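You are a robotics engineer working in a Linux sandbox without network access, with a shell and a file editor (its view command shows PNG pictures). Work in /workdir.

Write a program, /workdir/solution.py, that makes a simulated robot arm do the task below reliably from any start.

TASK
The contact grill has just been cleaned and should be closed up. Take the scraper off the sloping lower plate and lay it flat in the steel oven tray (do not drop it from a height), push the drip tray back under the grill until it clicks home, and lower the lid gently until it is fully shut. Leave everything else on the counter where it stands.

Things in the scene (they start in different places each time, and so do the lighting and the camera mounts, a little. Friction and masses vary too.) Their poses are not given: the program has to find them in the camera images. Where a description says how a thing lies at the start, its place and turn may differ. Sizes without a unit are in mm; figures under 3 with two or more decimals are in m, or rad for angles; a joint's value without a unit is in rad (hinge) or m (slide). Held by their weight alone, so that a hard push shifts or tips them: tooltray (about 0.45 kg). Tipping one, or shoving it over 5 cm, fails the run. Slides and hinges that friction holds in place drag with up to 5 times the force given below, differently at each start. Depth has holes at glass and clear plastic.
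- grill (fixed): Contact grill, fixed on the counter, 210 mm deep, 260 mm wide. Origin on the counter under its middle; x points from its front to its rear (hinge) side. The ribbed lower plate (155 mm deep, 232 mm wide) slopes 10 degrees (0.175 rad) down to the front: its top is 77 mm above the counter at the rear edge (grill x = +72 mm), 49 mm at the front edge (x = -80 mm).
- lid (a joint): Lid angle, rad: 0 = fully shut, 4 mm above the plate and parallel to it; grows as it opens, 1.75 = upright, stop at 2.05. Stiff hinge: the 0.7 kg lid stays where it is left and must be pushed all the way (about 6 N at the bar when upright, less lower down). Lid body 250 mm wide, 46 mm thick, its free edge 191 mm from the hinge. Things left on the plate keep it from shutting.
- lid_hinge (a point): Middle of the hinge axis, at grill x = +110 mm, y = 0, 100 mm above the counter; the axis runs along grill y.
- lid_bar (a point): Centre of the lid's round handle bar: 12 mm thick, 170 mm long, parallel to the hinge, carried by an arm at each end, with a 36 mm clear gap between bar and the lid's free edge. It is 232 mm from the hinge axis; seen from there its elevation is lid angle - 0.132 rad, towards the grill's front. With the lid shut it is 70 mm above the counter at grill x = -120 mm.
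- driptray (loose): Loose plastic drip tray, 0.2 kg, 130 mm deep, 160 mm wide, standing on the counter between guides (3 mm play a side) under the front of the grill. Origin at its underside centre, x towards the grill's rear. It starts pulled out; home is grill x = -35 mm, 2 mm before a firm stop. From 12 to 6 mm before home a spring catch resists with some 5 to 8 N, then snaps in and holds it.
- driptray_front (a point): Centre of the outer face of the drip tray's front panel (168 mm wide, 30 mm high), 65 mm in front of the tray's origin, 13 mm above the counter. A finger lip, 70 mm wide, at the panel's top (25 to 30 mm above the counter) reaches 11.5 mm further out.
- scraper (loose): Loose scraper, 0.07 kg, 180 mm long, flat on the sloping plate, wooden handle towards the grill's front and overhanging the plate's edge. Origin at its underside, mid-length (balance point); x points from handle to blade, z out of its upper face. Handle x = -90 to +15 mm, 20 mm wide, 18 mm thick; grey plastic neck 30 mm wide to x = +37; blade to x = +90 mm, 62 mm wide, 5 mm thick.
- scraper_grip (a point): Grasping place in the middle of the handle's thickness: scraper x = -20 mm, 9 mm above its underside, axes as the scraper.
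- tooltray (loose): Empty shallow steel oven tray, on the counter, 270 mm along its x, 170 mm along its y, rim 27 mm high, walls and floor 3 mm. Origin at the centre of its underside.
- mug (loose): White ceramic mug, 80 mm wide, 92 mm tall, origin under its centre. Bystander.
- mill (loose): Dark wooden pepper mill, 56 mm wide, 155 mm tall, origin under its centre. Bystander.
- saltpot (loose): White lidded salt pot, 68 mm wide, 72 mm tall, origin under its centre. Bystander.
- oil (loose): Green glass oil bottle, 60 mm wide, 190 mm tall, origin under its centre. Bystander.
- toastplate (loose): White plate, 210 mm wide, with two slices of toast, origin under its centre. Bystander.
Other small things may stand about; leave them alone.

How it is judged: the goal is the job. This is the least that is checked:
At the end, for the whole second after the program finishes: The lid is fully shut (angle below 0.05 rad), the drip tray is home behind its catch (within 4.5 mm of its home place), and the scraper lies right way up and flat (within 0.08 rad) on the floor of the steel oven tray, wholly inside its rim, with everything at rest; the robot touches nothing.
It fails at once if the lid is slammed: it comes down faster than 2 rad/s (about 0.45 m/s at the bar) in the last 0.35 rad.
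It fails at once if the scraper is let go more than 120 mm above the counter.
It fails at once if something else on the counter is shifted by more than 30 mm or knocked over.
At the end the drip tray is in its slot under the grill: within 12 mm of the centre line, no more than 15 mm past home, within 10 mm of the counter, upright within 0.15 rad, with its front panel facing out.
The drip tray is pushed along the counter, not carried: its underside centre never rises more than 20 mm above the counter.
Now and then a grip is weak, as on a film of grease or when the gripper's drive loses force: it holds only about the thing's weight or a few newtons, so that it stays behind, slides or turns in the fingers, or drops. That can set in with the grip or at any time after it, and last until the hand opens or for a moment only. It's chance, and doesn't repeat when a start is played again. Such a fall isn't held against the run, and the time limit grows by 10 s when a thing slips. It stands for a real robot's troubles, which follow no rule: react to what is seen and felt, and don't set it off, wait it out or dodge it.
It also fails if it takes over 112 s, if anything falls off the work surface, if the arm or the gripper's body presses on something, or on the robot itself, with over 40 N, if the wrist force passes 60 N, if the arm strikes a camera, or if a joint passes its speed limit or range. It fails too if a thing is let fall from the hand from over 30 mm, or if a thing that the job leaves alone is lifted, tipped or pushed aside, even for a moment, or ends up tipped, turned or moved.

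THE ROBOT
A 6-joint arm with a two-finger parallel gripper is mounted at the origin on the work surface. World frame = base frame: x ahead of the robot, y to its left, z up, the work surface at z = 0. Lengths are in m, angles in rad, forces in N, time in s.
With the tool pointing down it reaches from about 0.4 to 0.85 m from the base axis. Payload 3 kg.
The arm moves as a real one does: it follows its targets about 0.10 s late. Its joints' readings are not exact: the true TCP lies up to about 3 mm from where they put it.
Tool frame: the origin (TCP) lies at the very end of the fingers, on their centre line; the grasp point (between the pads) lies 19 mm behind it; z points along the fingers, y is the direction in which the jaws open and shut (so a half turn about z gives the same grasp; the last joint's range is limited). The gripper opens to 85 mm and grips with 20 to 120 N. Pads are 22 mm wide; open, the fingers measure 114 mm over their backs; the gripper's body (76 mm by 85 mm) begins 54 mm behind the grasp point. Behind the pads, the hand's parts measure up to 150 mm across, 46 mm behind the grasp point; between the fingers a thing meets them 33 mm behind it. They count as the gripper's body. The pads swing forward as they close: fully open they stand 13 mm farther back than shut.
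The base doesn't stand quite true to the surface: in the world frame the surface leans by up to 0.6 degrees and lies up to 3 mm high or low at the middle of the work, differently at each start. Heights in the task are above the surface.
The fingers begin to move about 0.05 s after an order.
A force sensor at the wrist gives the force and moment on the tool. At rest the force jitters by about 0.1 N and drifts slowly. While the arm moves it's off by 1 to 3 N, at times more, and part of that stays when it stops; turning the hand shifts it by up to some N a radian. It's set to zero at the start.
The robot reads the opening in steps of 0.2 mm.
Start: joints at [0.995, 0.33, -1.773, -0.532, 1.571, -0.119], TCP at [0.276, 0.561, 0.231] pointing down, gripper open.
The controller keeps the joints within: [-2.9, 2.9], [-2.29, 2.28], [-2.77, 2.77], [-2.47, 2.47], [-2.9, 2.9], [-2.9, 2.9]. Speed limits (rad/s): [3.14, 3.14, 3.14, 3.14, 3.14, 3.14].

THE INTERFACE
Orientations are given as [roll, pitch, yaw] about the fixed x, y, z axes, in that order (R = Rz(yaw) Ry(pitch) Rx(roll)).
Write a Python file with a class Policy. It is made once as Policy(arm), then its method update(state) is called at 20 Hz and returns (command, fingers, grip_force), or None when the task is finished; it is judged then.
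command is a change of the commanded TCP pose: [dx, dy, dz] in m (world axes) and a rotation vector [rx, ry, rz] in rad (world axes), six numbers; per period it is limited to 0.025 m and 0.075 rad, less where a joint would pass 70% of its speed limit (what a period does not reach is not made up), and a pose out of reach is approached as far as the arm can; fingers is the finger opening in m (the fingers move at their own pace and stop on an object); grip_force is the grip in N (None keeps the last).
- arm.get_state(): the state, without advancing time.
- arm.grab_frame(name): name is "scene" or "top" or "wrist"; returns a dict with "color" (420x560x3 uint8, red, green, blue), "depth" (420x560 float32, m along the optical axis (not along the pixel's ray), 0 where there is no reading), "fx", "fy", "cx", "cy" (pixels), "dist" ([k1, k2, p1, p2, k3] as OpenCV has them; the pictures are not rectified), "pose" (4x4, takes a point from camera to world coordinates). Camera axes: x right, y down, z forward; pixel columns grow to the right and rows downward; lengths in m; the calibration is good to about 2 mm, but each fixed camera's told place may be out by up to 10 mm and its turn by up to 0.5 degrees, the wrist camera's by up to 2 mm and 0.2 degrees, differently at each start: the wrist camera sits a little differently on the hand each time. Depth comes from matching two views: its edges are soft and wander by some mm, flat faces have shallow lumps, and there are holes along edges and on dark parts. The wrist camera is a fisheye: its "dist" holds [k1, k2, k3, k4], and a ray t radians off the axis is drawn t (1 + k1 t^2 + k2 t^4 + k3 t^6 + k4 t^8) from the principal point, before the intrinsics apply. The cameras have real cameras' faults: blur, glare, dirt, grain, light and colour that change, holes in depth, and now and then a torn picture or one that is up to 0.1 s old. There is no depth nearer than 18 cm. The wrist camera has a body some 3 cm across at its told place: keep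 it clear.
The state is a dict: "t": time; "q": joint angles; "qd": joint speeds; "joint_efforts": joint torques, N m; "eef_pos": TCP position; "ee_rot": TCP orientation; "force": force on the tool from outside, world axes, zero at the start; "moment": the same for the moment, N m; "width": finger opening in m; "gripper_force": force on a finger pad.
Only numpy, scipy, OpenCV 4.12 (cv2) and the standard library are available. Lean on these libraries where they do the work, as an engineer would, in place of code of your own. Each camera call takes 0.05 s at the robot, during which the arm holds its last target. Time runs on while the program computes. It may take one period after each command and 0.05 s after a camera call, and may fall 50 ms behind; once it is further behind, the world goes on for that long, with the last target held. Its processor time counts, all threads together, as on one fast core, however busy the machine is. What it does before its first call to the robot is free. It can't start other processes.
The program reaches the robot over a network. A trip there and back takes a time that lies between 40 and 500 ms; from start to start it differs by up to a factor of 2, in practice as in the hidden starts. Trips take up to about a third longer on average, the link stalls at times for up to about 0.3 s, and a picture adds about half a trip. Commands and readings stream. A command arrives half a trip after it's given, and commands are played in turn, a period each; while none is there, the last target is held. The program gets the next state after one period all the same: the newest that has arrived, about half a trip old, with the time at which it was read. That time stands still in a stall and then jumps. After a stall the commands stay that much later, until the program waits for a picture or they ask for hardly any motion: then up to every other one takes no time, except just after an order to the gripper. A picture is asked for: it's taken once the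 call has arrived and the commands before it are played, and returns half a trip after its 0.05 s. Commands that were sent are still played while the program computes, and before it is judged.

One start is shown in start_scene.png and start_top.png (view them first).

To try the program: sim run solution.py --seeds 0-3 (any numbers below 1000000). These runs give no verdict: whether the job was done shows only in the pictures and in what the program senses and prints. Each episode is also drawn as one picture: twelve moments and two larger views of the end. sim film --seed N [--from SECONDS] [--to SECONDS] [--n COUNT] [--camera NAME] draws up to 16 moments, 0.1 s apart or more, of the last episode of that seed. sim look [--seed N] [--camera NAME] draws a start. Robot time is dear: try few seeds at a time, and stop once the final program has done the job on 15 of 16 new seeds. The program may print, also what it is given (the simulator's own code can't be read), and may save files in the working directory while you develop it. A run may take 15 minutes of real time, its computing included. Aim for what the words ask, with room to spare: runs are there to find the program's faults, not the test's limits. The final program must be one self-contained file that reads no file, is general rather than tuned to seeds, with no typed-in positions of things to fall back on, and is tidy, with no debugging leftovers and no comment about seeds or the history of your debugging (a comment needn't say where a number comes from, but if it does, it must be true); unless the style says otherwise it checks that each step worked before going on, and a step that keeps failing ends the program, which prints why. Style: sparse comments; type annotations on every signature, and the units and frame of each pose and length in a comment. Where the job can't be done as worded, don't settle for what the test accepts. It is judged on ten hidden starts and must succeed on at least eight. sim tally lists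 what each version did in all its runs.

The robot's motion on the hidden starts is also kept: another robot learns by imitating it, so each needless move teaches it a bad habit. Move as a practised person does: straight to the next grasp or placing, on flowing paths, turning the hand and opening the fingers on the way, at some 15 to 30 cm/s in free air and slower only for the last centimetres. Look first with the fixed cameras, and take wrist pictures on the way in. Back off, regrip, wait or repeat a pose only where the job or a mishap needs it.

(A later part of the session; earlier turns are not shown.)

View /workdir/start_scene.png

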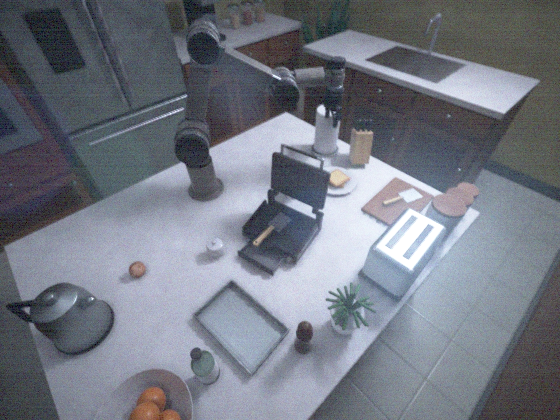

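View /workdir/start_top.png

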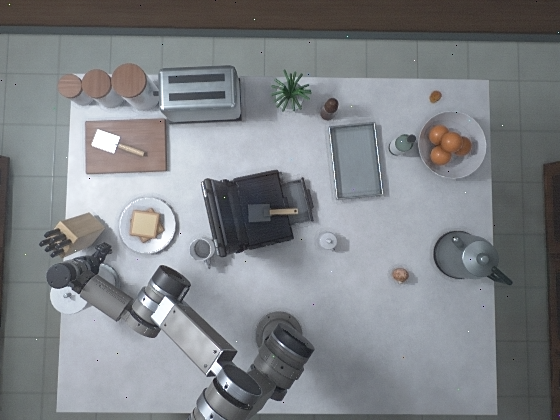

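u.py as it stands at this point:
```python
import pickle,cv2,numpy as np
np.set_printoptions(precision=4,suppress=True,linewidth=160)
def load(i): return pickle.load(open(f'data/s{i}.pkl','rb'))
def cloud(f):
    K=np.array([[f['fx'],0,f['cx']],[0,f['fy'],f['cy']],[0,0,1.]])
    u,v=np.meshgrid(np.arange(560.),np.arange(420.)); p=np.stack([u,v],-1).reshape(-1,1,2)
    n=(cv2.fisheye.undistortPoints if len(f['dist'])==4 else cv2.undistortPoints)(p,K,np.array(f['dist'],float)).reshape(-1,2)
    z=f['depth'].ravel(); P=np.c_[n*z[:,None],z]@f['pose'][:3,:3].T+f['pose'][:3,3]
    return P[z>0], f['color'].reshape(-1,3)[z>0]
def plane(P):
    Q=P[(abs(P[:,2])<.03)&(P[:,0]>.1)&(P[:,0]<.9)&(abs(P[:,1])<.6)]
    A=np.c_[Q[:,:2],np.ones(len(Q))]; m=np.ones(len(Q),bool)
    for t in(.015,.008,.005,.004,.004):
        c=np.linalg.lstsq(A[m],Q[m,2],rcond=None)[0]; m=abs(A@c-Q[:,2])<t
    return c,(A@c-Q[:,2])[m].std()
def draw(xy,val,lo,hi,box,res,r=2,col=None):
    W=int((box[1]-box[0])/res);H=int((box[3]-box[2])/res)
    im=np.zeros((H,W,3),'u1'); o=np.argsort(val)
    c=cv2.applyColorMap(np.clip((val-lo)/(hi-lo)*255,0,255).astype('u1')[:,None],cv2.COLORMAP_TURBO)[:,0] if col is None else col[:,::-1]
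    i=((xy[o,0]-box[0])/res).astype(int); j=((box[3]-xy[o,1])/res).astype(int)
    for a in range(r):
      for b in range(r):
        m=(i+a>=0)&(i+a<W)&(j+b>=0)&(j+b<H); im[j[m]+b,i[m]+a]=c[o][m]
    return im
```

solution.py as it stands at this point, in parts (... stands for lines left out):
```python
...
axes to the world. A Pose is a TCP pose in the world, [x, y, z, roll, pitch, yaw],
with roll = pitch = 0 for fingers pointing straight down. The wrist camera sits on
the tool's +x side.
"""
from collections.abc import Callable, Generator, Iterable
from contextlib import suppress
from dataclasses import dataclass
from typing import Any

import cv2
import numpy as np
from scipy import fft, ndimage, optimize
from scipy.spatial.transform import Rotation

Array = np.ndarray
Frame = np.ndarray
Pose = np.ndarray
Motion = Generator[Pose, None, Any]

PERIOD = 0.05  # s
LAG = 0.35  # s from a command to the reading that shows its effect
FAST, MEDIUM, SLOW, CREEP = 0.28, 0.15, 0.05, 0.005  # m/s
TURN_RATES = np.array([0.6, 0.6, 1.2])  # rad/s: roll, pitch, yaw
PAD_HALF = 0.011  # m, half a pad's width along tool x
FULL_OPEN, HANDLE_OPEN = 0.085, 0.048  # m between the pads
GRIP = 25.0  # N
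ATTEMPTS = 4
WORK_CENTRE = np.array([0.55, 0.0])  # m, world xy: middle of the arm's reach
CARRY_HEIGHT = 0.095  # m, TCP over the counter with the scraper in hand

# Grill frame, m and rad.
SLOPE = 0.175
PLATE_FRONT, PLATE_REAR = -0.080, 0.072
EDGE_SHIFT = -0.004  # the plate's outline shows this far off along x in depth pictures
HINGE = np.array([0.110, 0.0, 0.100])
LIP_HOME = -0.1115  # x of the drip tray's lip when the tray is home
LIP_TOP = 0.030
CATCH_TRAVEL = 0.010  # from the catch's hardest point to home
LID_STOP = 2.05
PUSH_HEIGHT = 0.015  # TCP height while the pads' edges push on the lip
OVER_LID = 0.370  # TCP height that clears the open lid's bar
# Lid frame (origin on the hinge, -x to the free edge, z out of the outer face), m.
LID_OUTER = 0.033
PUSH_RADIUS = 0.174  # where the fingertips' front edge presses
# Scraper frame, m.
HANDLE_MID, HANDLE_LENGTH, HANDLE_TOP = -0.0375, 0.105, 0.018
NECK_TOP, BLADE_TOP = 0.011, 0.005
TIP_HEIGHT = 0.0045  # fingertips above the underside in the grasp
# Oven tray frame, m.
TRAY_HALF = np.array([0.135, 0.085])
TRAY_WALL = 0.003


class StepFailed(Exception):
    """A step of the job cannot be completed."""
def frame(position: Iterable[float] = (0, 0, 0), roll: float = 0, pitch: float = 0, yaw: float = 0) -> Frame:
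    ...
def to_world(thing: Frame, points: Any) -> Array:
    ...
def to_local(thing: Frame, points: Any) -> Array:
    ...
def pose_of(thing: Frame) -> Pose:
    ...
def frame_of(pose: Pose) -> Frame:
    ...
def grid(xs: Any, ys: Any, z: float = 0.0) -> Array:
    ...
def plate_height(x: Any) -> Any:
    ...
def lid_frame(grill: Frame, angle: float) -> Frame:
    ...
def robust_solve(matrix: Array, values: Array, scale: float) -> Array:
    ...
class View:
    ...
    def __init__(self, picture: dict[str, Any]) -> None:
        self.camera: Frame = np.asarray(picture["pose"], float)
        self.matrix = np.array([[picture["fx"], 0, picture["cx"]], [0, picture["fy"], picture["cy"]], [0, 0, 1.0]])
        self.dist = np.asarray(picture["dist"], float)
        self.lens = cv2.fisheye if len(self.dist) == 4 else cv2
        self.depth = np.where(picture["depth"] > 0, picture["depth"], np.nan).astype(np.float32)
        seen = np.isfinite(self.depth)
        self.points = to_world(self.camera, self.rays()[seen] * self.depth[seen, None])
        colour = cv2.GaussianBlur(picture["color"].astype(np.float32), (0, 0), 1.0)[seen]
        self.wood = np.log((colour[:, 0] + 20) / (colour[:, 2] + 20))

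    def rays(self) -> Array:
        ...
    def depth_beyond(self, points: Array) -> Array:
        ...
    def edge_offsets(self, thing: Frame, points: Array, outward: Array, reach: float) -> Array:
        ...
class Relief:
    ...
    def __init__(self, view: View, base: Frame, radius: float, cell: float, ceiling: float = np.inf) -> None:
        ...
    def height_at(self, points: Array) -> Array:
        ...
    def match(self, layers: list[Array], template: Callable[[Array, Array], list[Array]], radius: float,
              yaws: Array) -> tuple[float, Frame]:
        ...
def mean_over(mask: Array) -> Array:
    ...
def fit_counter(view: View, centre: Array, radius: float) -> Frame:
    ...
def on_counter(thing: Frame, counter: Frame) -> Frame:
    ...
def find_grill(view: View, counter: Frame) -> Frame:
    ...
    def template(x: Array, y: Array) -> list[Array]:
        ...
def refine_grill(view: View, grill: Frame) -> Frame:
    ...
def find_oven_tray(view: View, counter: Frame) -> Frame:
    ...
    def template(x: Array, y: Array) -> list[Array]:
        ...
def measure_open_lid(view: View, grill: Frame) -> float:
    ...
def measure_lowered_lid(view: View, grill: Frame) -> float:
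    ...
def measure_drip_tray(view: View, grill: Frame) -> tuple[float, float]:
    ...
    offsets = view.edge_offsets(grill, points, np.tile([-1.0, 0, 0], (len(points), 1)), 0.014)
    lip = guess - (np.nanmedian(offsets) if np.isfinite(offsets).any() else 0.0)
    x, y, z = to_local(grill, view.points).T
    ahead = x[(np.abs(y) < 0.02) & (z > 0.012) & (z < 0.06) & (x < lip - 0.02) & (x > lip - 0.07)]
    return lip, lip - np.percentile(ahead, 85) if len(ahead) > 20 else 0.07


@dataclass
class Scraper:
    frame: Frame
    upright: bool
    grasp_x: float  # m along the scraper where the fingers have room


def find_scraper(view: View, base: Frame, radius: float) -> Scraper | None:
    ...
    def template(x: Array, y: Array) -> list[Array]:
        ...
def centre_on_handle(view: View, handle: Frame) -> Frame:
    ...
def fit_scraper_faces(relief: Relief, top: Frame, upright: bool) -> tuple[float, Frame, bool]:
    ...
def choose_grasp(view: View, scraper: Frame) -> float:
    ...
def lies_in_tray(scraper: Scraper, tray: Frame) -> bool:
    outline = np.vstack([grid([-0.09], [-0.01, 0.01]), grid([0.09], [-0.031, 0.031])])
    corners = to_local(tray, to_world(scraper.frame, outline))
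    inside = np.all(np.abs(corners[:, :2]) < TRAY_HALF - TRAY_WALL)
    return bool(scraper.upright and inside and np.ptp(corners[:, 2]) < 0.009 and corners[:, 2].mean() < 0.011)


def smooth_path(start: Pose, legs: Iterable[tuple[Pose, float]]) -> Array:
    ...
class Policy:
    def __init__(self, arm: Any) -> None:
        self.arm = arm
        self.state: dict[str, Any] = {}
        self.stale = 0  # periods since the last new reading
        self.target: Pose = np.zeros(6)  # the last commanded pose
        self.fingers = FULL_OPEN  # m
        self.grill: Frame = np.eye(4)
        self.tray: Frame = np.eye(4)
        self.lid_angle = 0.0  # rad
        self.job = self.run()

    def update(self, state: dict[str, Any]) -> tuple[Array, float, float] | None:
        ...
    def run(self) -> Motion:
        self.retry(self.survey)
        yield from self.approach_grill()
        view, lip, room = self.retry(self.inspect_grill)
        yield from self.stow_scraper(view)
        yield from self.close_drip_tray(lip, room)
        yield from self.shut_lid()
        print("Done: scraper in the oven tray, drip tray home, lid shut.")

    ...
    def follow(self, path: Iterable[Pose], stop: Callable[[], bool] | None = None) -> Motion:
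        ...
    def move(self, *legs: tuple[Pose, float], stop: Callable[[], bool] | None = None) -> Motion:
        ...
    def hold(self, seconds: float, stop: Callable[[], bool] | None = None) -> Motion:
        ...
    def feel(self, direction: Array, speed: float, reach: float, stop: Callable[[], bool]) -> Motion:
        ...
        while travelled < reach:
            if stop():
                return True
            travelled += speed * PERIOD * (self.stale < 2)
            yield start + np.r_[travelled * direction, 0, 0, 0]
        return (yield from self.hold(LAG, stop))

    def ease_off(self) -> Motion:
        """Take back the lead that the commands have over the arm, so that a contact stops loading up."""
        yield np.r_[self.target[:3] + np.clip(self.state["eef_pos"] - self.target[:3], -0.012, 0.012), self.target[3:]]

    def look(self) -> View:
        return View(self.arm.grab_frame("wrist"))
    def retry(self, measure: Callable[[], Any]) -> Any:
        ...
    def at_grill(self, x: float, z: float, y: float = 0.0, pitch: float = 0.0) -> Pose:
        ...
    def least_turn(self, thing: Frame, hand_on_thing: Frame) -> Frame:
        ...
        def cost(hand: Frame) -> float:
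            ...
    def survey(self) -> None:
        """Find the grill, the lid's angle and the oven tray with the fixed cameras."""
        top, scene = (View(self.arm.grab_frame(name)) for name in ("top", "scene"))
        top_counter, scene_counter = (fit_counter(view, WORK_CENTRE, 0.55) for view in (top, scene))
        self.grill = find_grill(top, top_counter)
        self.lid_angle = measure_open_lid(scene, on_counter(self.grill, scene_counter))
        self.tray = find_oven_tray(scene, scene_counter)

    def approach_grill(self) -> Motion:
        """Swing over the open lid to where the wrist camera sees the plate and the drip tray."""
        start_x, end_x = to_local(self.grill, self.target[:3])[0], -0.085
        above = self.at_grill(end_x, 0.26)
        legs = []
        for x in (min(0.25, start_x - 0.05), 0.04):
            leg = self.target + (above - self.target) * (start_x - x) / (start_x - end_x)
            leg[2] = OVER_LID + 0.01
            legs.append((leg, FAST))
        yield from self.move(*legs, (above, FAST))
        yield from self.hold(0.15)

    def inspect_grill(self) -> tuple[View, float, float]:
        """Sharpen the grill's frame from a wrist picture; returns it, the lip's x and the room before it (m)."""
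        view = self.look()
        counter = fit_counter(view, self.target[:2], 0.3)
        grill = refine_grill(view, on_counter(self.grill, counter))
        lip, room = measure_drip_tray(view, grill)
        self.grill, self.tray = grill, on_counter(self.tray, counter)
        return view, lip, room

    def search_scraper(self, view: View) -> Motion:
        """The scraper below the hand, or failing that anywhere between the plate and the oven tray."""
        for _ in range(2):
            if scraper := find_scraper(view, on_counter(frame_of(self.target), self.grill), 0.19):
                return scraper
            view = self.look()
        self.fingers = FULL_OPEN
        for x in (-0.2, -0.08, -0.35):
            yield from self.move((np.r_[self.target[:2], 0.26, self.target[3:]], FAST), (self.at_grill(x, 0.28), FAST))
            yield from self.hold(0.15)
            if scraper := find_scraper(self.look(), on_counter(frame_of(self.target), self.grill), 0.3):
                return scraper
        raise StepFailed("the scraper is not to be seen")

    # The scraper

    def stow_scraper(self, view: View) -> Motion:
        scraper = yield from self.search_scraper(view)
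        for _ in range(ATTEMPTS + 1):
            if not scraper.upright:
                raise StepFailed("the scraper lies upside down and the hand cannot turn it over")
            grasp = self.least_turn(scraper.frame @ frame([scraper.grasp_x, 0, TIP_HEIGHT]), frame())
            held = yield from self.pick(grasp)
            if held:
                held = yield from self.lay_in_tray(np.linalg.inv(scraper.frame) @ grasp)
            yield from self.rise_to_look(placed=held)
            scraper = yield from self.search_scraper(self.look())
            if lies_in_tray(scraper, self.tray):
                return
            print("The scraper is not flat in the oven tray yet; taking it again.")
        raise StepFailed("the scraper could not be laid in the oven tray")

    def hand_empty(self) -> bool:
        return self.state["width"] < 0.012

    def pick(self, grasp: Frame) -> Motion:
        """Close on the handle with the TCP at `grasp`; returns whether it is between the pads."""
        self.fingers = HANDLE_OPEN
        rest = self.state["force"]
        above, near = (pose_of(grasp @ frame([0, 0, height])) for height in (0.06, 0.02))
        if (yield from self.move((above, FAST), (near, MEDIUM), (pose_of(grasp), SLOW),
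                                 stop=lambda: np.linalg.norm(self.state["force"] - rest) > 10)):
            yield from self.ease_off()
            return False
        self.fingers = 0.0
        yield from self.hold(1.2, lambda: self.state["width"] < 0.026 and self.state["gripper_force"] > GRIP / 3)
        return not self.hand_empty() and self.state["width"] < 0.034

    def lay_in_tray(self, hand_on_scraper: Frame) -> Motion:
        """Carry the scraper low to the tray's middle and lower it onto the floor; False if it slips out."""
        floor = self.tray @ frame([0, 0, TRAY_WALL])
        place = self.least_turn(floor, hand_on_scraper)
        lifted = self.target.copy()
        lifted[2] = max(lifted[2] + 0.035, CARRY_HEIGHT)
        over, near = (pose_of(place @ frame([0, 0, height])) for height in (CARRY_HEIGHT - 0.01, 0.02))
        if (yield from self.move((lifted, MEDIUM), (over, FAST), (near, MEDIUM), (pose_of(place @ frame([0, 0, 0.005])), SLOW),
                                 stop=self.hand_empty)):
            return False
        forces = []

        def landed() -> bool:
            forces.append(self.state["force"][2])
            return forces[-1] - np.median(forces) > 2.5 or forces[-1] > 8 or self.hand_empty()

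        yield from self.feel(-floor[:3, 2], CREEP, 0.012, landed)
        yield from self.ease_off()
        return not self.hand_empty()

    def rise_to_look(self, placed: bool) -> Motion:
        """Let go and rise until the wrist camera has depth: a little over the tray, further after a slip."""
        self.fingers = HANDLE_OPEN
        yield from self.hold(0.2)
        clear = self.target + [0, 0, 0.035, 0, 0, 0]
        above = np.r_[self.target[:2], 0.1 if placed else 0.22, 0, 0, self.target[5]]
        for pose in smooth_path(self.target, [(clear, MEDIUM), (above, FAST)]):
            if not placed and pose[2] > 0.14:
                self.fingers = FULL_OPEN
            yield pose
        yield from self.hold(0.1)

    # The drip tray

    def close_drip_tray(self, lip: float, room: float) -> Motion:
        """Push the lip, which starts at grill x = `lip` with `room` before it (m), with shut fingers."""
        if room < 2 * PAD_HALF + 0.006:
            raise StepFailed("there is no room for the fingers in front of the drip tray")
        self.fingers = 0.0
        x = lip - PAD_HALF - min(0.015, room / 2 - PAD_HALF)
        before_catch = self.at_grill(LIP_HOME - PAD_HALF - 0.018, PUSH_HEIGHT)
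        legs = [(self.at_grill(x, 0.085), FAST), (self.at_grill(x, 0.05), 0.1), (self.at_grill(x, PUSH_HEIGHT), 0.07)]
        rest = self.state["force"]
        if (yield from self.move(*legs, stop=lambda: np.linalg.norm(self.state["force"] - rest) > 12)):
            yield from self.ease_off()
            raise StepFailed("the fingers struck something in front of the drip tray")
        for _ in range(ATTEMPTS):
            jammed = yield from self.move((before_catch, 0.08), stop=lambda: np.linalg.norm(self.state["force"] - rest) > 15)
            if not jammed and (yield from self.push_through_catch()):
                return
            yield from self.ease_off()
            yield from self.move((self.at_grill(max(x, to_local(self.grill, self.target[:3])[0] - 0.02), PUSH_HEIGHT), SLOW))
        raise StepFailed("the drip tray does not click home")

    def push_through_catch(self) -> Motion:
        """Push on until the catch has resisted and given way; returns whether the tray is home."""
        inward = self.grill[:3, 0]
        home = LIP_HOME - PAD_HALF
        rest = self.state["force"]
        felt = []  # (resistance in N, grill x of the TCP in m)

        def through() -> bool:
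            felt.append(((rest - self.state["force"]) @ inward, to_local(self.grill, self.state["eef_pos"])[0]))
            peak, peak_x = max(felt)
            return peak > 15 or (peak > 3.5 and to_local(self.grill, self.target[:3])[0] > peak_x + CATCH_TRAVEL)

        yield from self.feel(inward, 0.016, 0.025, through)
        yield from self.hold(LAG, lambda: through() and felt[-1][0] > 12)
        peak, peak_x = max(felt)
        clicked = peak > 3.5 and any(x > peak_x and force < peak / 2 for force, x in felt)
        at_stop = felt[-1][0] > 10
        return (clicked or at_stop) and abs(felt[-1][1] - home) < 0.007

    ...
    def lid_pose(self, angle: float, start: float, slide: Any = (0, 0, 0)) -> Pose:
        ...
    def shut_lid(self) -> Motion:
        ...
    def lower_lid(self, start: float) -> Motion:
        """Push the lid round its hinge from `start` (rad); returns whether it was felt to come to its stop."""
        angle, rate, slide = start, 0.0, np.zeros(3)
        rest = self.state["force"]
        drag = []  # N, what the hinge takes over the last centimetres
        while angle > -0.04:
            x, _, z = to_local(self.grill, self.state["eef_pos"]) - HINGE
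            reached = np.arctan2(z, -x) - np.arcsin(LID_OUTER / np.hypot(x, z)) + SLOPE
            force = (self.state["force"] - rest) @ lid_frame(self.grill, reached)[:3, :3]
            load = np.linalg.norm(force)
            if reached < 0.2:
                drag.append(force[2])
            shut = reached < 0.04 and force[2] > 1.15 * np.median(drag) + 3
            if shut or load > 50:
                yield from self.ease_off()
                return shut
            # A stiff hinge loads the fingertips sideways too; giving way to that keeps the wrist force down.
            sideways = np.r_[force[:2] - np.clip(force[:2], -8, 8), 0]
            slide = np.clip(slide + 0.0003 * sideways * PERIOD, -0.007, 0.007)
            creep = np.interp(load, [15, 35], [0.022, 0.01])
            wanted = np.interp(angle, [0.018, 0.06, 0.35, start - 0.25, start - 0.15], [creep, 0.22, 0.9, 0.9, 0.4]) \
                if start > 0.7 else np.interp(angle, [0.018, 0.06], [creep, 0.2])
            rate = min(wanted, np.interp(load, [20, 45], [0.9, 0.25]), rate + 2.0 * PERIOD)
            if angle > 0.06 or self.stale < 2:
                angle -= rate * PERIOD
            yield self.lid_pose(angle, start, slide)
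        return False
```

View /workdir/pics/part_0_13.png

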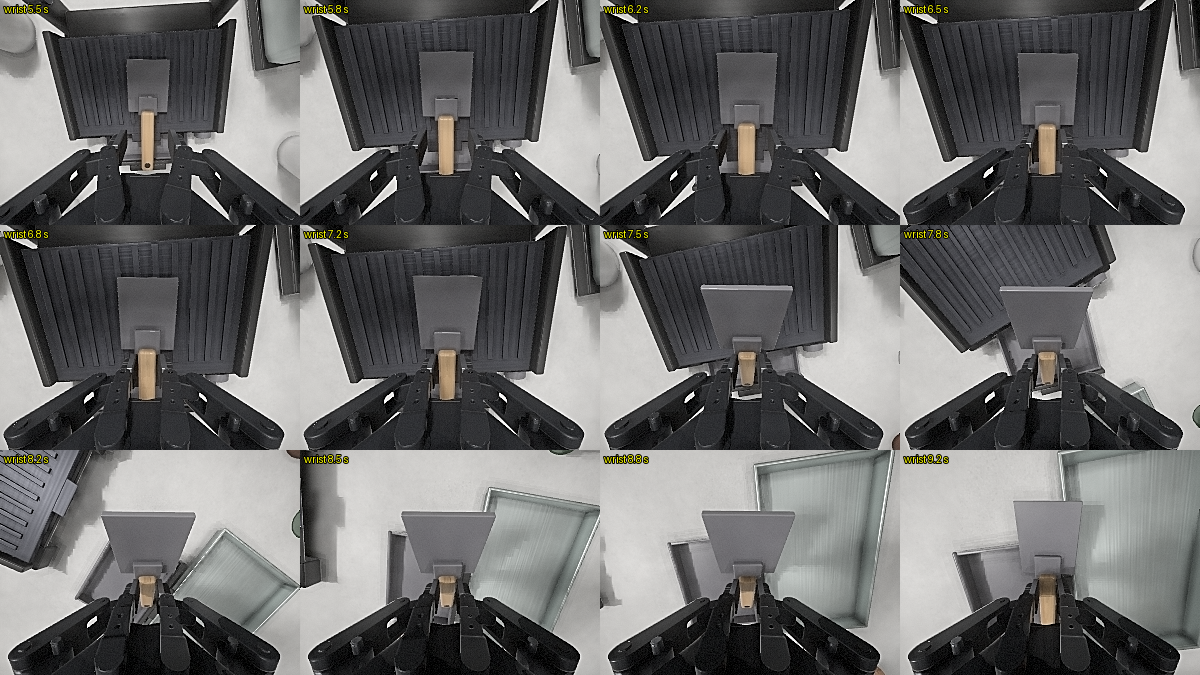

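```bash
cd /workdir; python - <<'E'
s=open('solution.py').read()
def rep(a,b):
    global s
    assert s.count(a)==1,(a,s.count(a)); s=s.replace(a,b)
def span(a,b,new):
    global s
    i=s.index(a); j=s.index(b,i) if b else len(s); s=s[:i]+new+s[j:]
rep("GRIP = 25.0","GRIP = 20.0")
rep("0.05, 0.005  # m/s","0.05, 0.004  # m/s")
rep("CARRY_HEIGHT = 0.095  # m, TCP over the counter with the scraper in hand","CARRY_HEIGHT = 0.120  # m, TCP over the counter: a scraper that tips in the pads still clears both trays")
rep("from scipy.spatial.transform","from scipy.spatial import KDTree\nfrom scipy.spatial.transform")
rep('''        colour = cv2.Gauss''','''        spread = cv2.morphologyEx(np.nan_to_num(self.depth), cv2.MORPH_GRADIENT, np.ones((2, 2)))
        self.solid = (spread < 0.012 * self.depth)[seen]  # False where depth smears across an edge
        colour = cv2.Gauss''')
rep('''@dataclass
class Scraper''','''def find_bystanders(view: View, grill: Frame) -> Array:
    """Points (m, grill frame) of things beside the grill that stand high enough to be brushed."""
    points = to_local(grill, view.points[view.solid])
    x, y, z = points.T
    on_grill = (np.abs(y) < 0.15) & (x > -0.18)
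    points = points[(z > 0.06) & (z < 0.25) & ~on_grill & (np.hypot(x + 0.2, y) < 0.5)]
    cells, counts = np.unique(np.rint(points / 0.01), axis=0, return_counts=True)
    return cells[counts > 1] * 0.01


@dataclass
class Scraper''')
rep('''        self.lid_angle = 0.0  # rad
''','''        self.lid_angle = 0.0  # rad
        self.bystanders = np.zeros((0, 3))  # m, world
''')
rep('''        self.tray = find_oven_tray(scene, scene_counter)
''','''        self.tray = find_oven_tray(scene, scene_counter)
        self.bystanders = np.vstack([find_bystanders(view, self.grill) for view in (top, scene)])
''')
rep('''"""Points (m, grill frame) of things''','''"""World points (m) of things''')
rep("    return cells[counts > 1] * 0.01","    return to_world(grill, cells[counts > 1] * 0.01)")
rep('''        view, lip, room = self.retry(self.inspect_grill)
        yield from self.stow_scraper(view)
        yield from self.close_drip_tray(lip, room)
''','''        view = self.retry(self.inspect_grill)
        slipped = yield from self.stow_scraper(view)
        yield from self.close_drip_tray(look_again=slipped)
''')
rep('''        self.lid_angle = 0.0  # rad
''','''        self.lid_angle = 0.0  # rad
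        self.lip = self.room = 0.0  # m: grill x of the drip tray's lip, free counter in front of it
''')
span("    def inspect_grill","    def search_scraper",'''    def inspect_grill(self) -> View:
        """Sharpen the grill's frame and measure the drip tray in a wrist picture, which is returned."""
        view = self.look()
        counter = fit_counter(view, self.target[:2], 0.3)
        grill = refine_grill(view, on_counter(self.grill, counter))
        self.lip, self.room = measure_drip_tray(view, grill)
        self.grill, self.tray = grill, on_counter(self.tray, counter)
        return view

''')
rep('''        start_x, end_x = to_local(self.grill, self.target[:3])[0], -0.085
        above = self.at_grill(end_x, 0.26)
''','''        start_x, end_x = to_local(self.grill, self.target[:3])[0], LOOKOUT[0]
        above = self.at_grill(*LOOKOUT)
''')
rep("LID_STOP = 2.05\n","LID_STOP = 2.05\nLOOKOUT = (-0.085, 0.26)  # TCP x, z from where the wrist camera sees plate and drip tray\n")
span("    def ease_off","    def look(",'''    def ease_off(self, back: float = 0.0) -> Motion:
        """Take back the lead that the commands have over the arm, and `back` (m) along the fingers."""
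        step = self.state["eef_pos"] + back * frame_of(self.target)[:3, 2] - self.target[:3]
        yield self.target + np.r_[np.clip(step, -0.012, 0.012), 0, 0, 0]

    def waypoint(self, start: Pose, end: Pose, outline: Array) -> Pose:
        """Halfway pose that keeps `outline` (m, hand frame) clear of bystanders with the least detour."""
        tall = to_local(self.grill, self.bystanders)[:, 2] > 0.095
        hazards = [(KDTree(self.bystanders[which, :2]), margin) for which, margin in ((tall, 0.055), (~tall, 0.02))]
        travel = (end - start)[:2]
        sideways = np.array([-travel[1], travel[0]]) / max(np.linalg.norm(travel), 1e-6)
        options = []
        for detour, turned in product((0, 0.03, -0.03, 0.06, -0.06, 0.1, -0.1), (0.5, 0.2, 0.8)):
            middle = (start + end) / 2
            middle[:2] += detour * sideways
            middle[5] = start[5] + turned * (end[5] - start[5])
            path = np.vstack([np.linspace(start, middle, 8), np.linspace(middle, end, 8)])
            swept = (Rotation.from_euler("z", path[:, 5]).as_matrix() @ outline.T).transpose(0, 2, 1) + path[:, None, :3]
            crowding = sum(np.maximum(1 - tree.query(swept[..., :2])[0].min(1) / margin, 0).sum() * margin for tree, margin in hazards)
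            options.append((crowding + 0.15 * abs(detour) + 0.02 * abs(turned - 0.5), middle))
        return min(options, key=lambda option: option[0])[1]

''')
rep("from typing import","from itertools import product\nfrom typing import")
rep('''    outline = np.vstack([grid([-0.09], [-0.01, 0.01]), grid([0.09], [-0.031, 0.031])])
    corners = to_local(tray, to_world(scraper.frame, outline))''','''    corners = to_local(tray, to_world(scraper.frame, SCRAPER_OUTLINE))''')
rep("# Oven tray frame","SCRAPER_OUTLINE = np.array([[x, side * y, 0] for x, y in ((-0.09, 0.01), (0.04, 0.031), (0.09, 0.031)) for side in (-1, 1)])\n# Oven tray frame")
rep("FULL_OPEN, HANDLE","HAND_OUTLINE = np.array([[0, 0.068, 0], [0, -0.068, 0], [0.04, 0, 0], [-0.04, 0, 0]])  # m, hand frame\nFULL_OPEN, HANDLE")
span("    def stow_scraper","    def hand_empty",'''    def stow_scraper(self, view: View) -> Motion:
        """Move the scraper into the oven tray; returns whether that took more than one go."""
        scraper = yield from self.search_scraper(view)
        for attempt in range(ATTEMPTS + 1):
            if attempt:
                print("The scraper is not flat in the oven tray yet; taking it again.")
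                self.fingers = FULL_OPEN
                above = pose_of(self.least_turn(on_counter(scraper.frame, self.grill), frame([0, 0, 0.2])))
                yield from self.move((np.r_[self.target[:2], above[2], self.target[3:]], FAST), (above, FAST))
                yield from self.hold(0.15)
                scraper = yield from self.search_scraper(self.look())
            if not scraper.upright:
                raise StepFailed("the scraper lies upside down and the hand cannot turn it over")
            grasp = self.least_turn(scraper.frame @ frame([scraper.grasp_x, 0, TIP_HEIGHT]), frame())
            placed = (yield from self.pick(grasp)) and (yield from self.lay_in_tray(np.linalg.inv(scraper.frame) @ grasp))
            yield from self.rise_to_look(placed)
            scraper = yield from self.search_scraper(self.look())
            if lies_in_tray(scraper, self.tray):
                return attempt > 0 or not placed
        raise StepFailed("the scraper could not be laid in the oven tray")

''')
span("        lifted = self.target.copy()","        forces = []",'''        lifted = self.target.copy()
        lifted[2] = max(lifted[2] + 0.03, self.grill[2, 3] + CARRY_HEIGHT)
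        over, near, hover = (pose_of(place @ frame([0, 0, height])) for height in (CARRY_HEIGHT - 0.012, 0.02, 0.005))
        middle = self.waypoint(lifted, over, np.vstack([HAND_OUTLINE, to_local(hand_on_scraper, SCRAPER_OUTLINE)]))
        rest = self.state["force"]
        if (yield from self.move((lifted, MEDIUM), (middle, FAST), (over, FAST), (near, MEDIUM), (hover, SLOW),
                                 stop=lambda: self.hand_empty() or np.linalg.norm(self.state["force"] - rest) > 25)):
            return (yield from self.set_down(hover))
''')
rep('''        forces = []

        def landed''','''        forces = []

        def landed''')
span("        if (yield from self.move((lifted, MEDIUM), (middle","    def rise_to_look",'''        legs = (lifted, MEDIUM), (middle, FAST), (over, FAST), (near, MEDIUM), (hover, SLOW)
        yield from self.move(*legs, stop=lambda: self.hand_empty() or self.state["force"][2] - rest[2] > 20)
        if self.hand_empty():
            return False
        forces = []

        def landed() -> bool:
            forces.append(self.state["force"][2])
            return forces[-1] - np.median(forces) > 2.5 or forces[-1] > 8 or self.hand_empty()

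        if self.target[2] - hover[2] > 0.001:
            # Met the floor early: it has tipped or sunk in the pads, so ease it level.
            yield from self.ease_off()
            yield from self.hold(LAG)
            reach = max(self.target[2] - hover[2], 0.0)
            yield from self.feel(-floor[:3, 2], 0.01, reach, lambda: self.state["force"][2] > 15 or self.hand_empty())
        yield from self.feel(-floor[:3, 2], CREEP, 0.012, landed)
        yield from self.ease_off()
        return not self.hand_empty()

''')
span("    def rise_to_look","    def push_through_catch",'''    def rise_to_look(self, placed: bool) -> Motion:
        """Let go and rise until the wrist camera has depth; after a slip, higher and over where it happened."""
        self.fingers = HANDLE_OPEN
        above = np.r_[self.state["eef_pos"][:2], 0.1 if placed else 0.22, 0, 0, self.target[5]]
        yield from self.hold(0.2)
        for pose in smooth_path(self.target, [(self.target + [0, 0, 0.035, 0, 0, 0], MEDIUM), (above, FAST)]):
            if pose[2] > 0.18:
                self.fingers = FULL_OPEN
            yield pose
        yield from self.hold(0.1)

    # The drip tray

    def close_drip_tray(self, look_again: bool) -> Motion:
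        for attempt in range(ATTEMPTS):
            if attempt or look_again:
                clear = self.target.copy()
                clear[2] = max(clear[2] + 0.02, 0.15)
                yield from self.move((clear, MEDIUM), (self.at_grill(*LOOKOUT), FAST))
                yield from self.hold(0.15)
                self.retry(self.inspect_grill)
            if (yield from self.push_drip_tray()):
                return
            print("The drip tray has not clicked home; looking again.")
            yield from self.ease_off()
            yield from self.move((self.target - np.r_[0.004 * self.grill[:3, 0], 0, 0, 0], SLOW))
        raise StepFailed("the drip tray does not click home")

    def push_drip_tray(self) -> Motion:
        """Come down in front of the lip with shut fingers and push; returns whether the tray is home."""
        if self.room < 2 * PAD_HALF + 0.006:
            raise StepFailed("there is no room for the fingers in front of the drip tray")
        self.fingers = 0.0
        x = self.lip - PAD_HALF - min(0.015, self.room / 2 - PAD_HALF)
        over = self.at_grill(x, 0.085)
        before_catch = max(x, LIP_HOME - PAD_HALF - 0.018)
        legs = [(self.waypoint(self.target, over, HAND_OUTLINE), FAST), (over, FAST), (self.at_grill(x, 0.045), 0.12),
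                (self.at_grill(x, PUSH_HEIGHT), 0.08), (self.at_grill(before_catch, PUSH_HEIGHT), 0.08)]
        rest = self.state["force"]
        if (yield from self.move(*legs, stop=lambda: np.linalg.norm(self.state["force"] - rest) > 12)):
            return False
        return (yield from self.push_through_catch())

''')
rep("                yield from self.ease_off()\n                return shut","                yield from self.ease_off(0.004)\n                return shut")
span("            creep = np.interp(load","            if angle > 0.06",'''            creep = np.interp(load, [12, 35], [0.011, 0.006])
            wanted = min(np.interp(angle, [0.015, 0.05, 0.25], [creep, 0.2, 0.9]),
                         np.interp(start - angle, [0.15, 0.25], [0.4, 0.9]), np.interp(load, [20, 45], [0.9, 0.25]))
            rate = min(wanted, rate + 2.0 * PERIOD)
''')
open('solution.py','w').write(s)
s=open('wrap.txt').read()
s=s.replace(">40 and",">22 and")
s+='''
_m=measure_lowered_lid
def measure_lowered_lid(*a):
    r=_m(*a); print('lid',round(r,4)); return r
_l=lies_in_tray
def lies_in_tray(s,t):
    r=_l(s,t); print('in tray',r,pose_of(np.linalg.inv(t)@s.frame),s.upright,s.grasp_x); return r
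'''
open('wrap.txt','w').write(s)
E
cat > t4.py <<'E'
from u import *
import solution as S,time
class A:
    def __init__(s,d): s.d=d
    def grab_frame(s,n): return s.d[n+'0']
ims=[]
for i in range(16):
    d=load(i); p=S.Policy(A(d)); p.survey()
    a0=S.pose_of(p.grill@S.frame([-.05,-.02,.12],yaw=0)); a1=S.pose_of(p.tray); t=time.time()
    o=np.vstack([S.HAND_OUTLINE,S.SCRAPER_OUTLINE]); m=p.waypoint(a0,a1,o); print(i,(m-(a0+a1)/2)[[0,1,5]],round(time.time()-t,3))
    B=p.bystanders; sw=np.vstack([S.to_world(S.frame_of(q),o) for q in np.vstack([np.linspace(a0,m,12),np.linspace(m,a1,12)])])
    ims.append(draw(np.c_[-np.r_[B[:,1],sw[:,1]],np.r_[B[:,0],sw[:,0]]],np.r_[B[:,2],sw[:,2]*0+.03],0,.22,(-.25,.6,.2,.95),.002,3))
cv2.imwrite('o.png',np.vstack([np.hstack(ims[r*4:r*4+4]) for r in range(4)]))
E
OPENBLAS_NUM_THREADS=1 python t4.py
```

View /workdir/o.png

```text
0 [0. 0. 0.] 0.012
1 [0. 0. 0.] 0.008
2 [0. 0. 0.] 0.01
3 [0. 0. 0.] 0.016
4 [-0.028   0.0107  0.    ] 0.009
5 [0. 0. 0.] 0.01
6 [0. 0. 0.] 0.01
7 [0. 0. 0.] 0.009
8 [0. 0. 0.] 0.01
9 [0. 0. 0.] 0.012
10 [0. 0. 0.] 0.011
11 [0. 0. 0.] 0.01
12 [0. 0. 0.] 0.009
13 [0. 0. 0.] 0.009
14 [0. 0. 0.] 0.009
15 [0. 0. 0.] 0.011
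```

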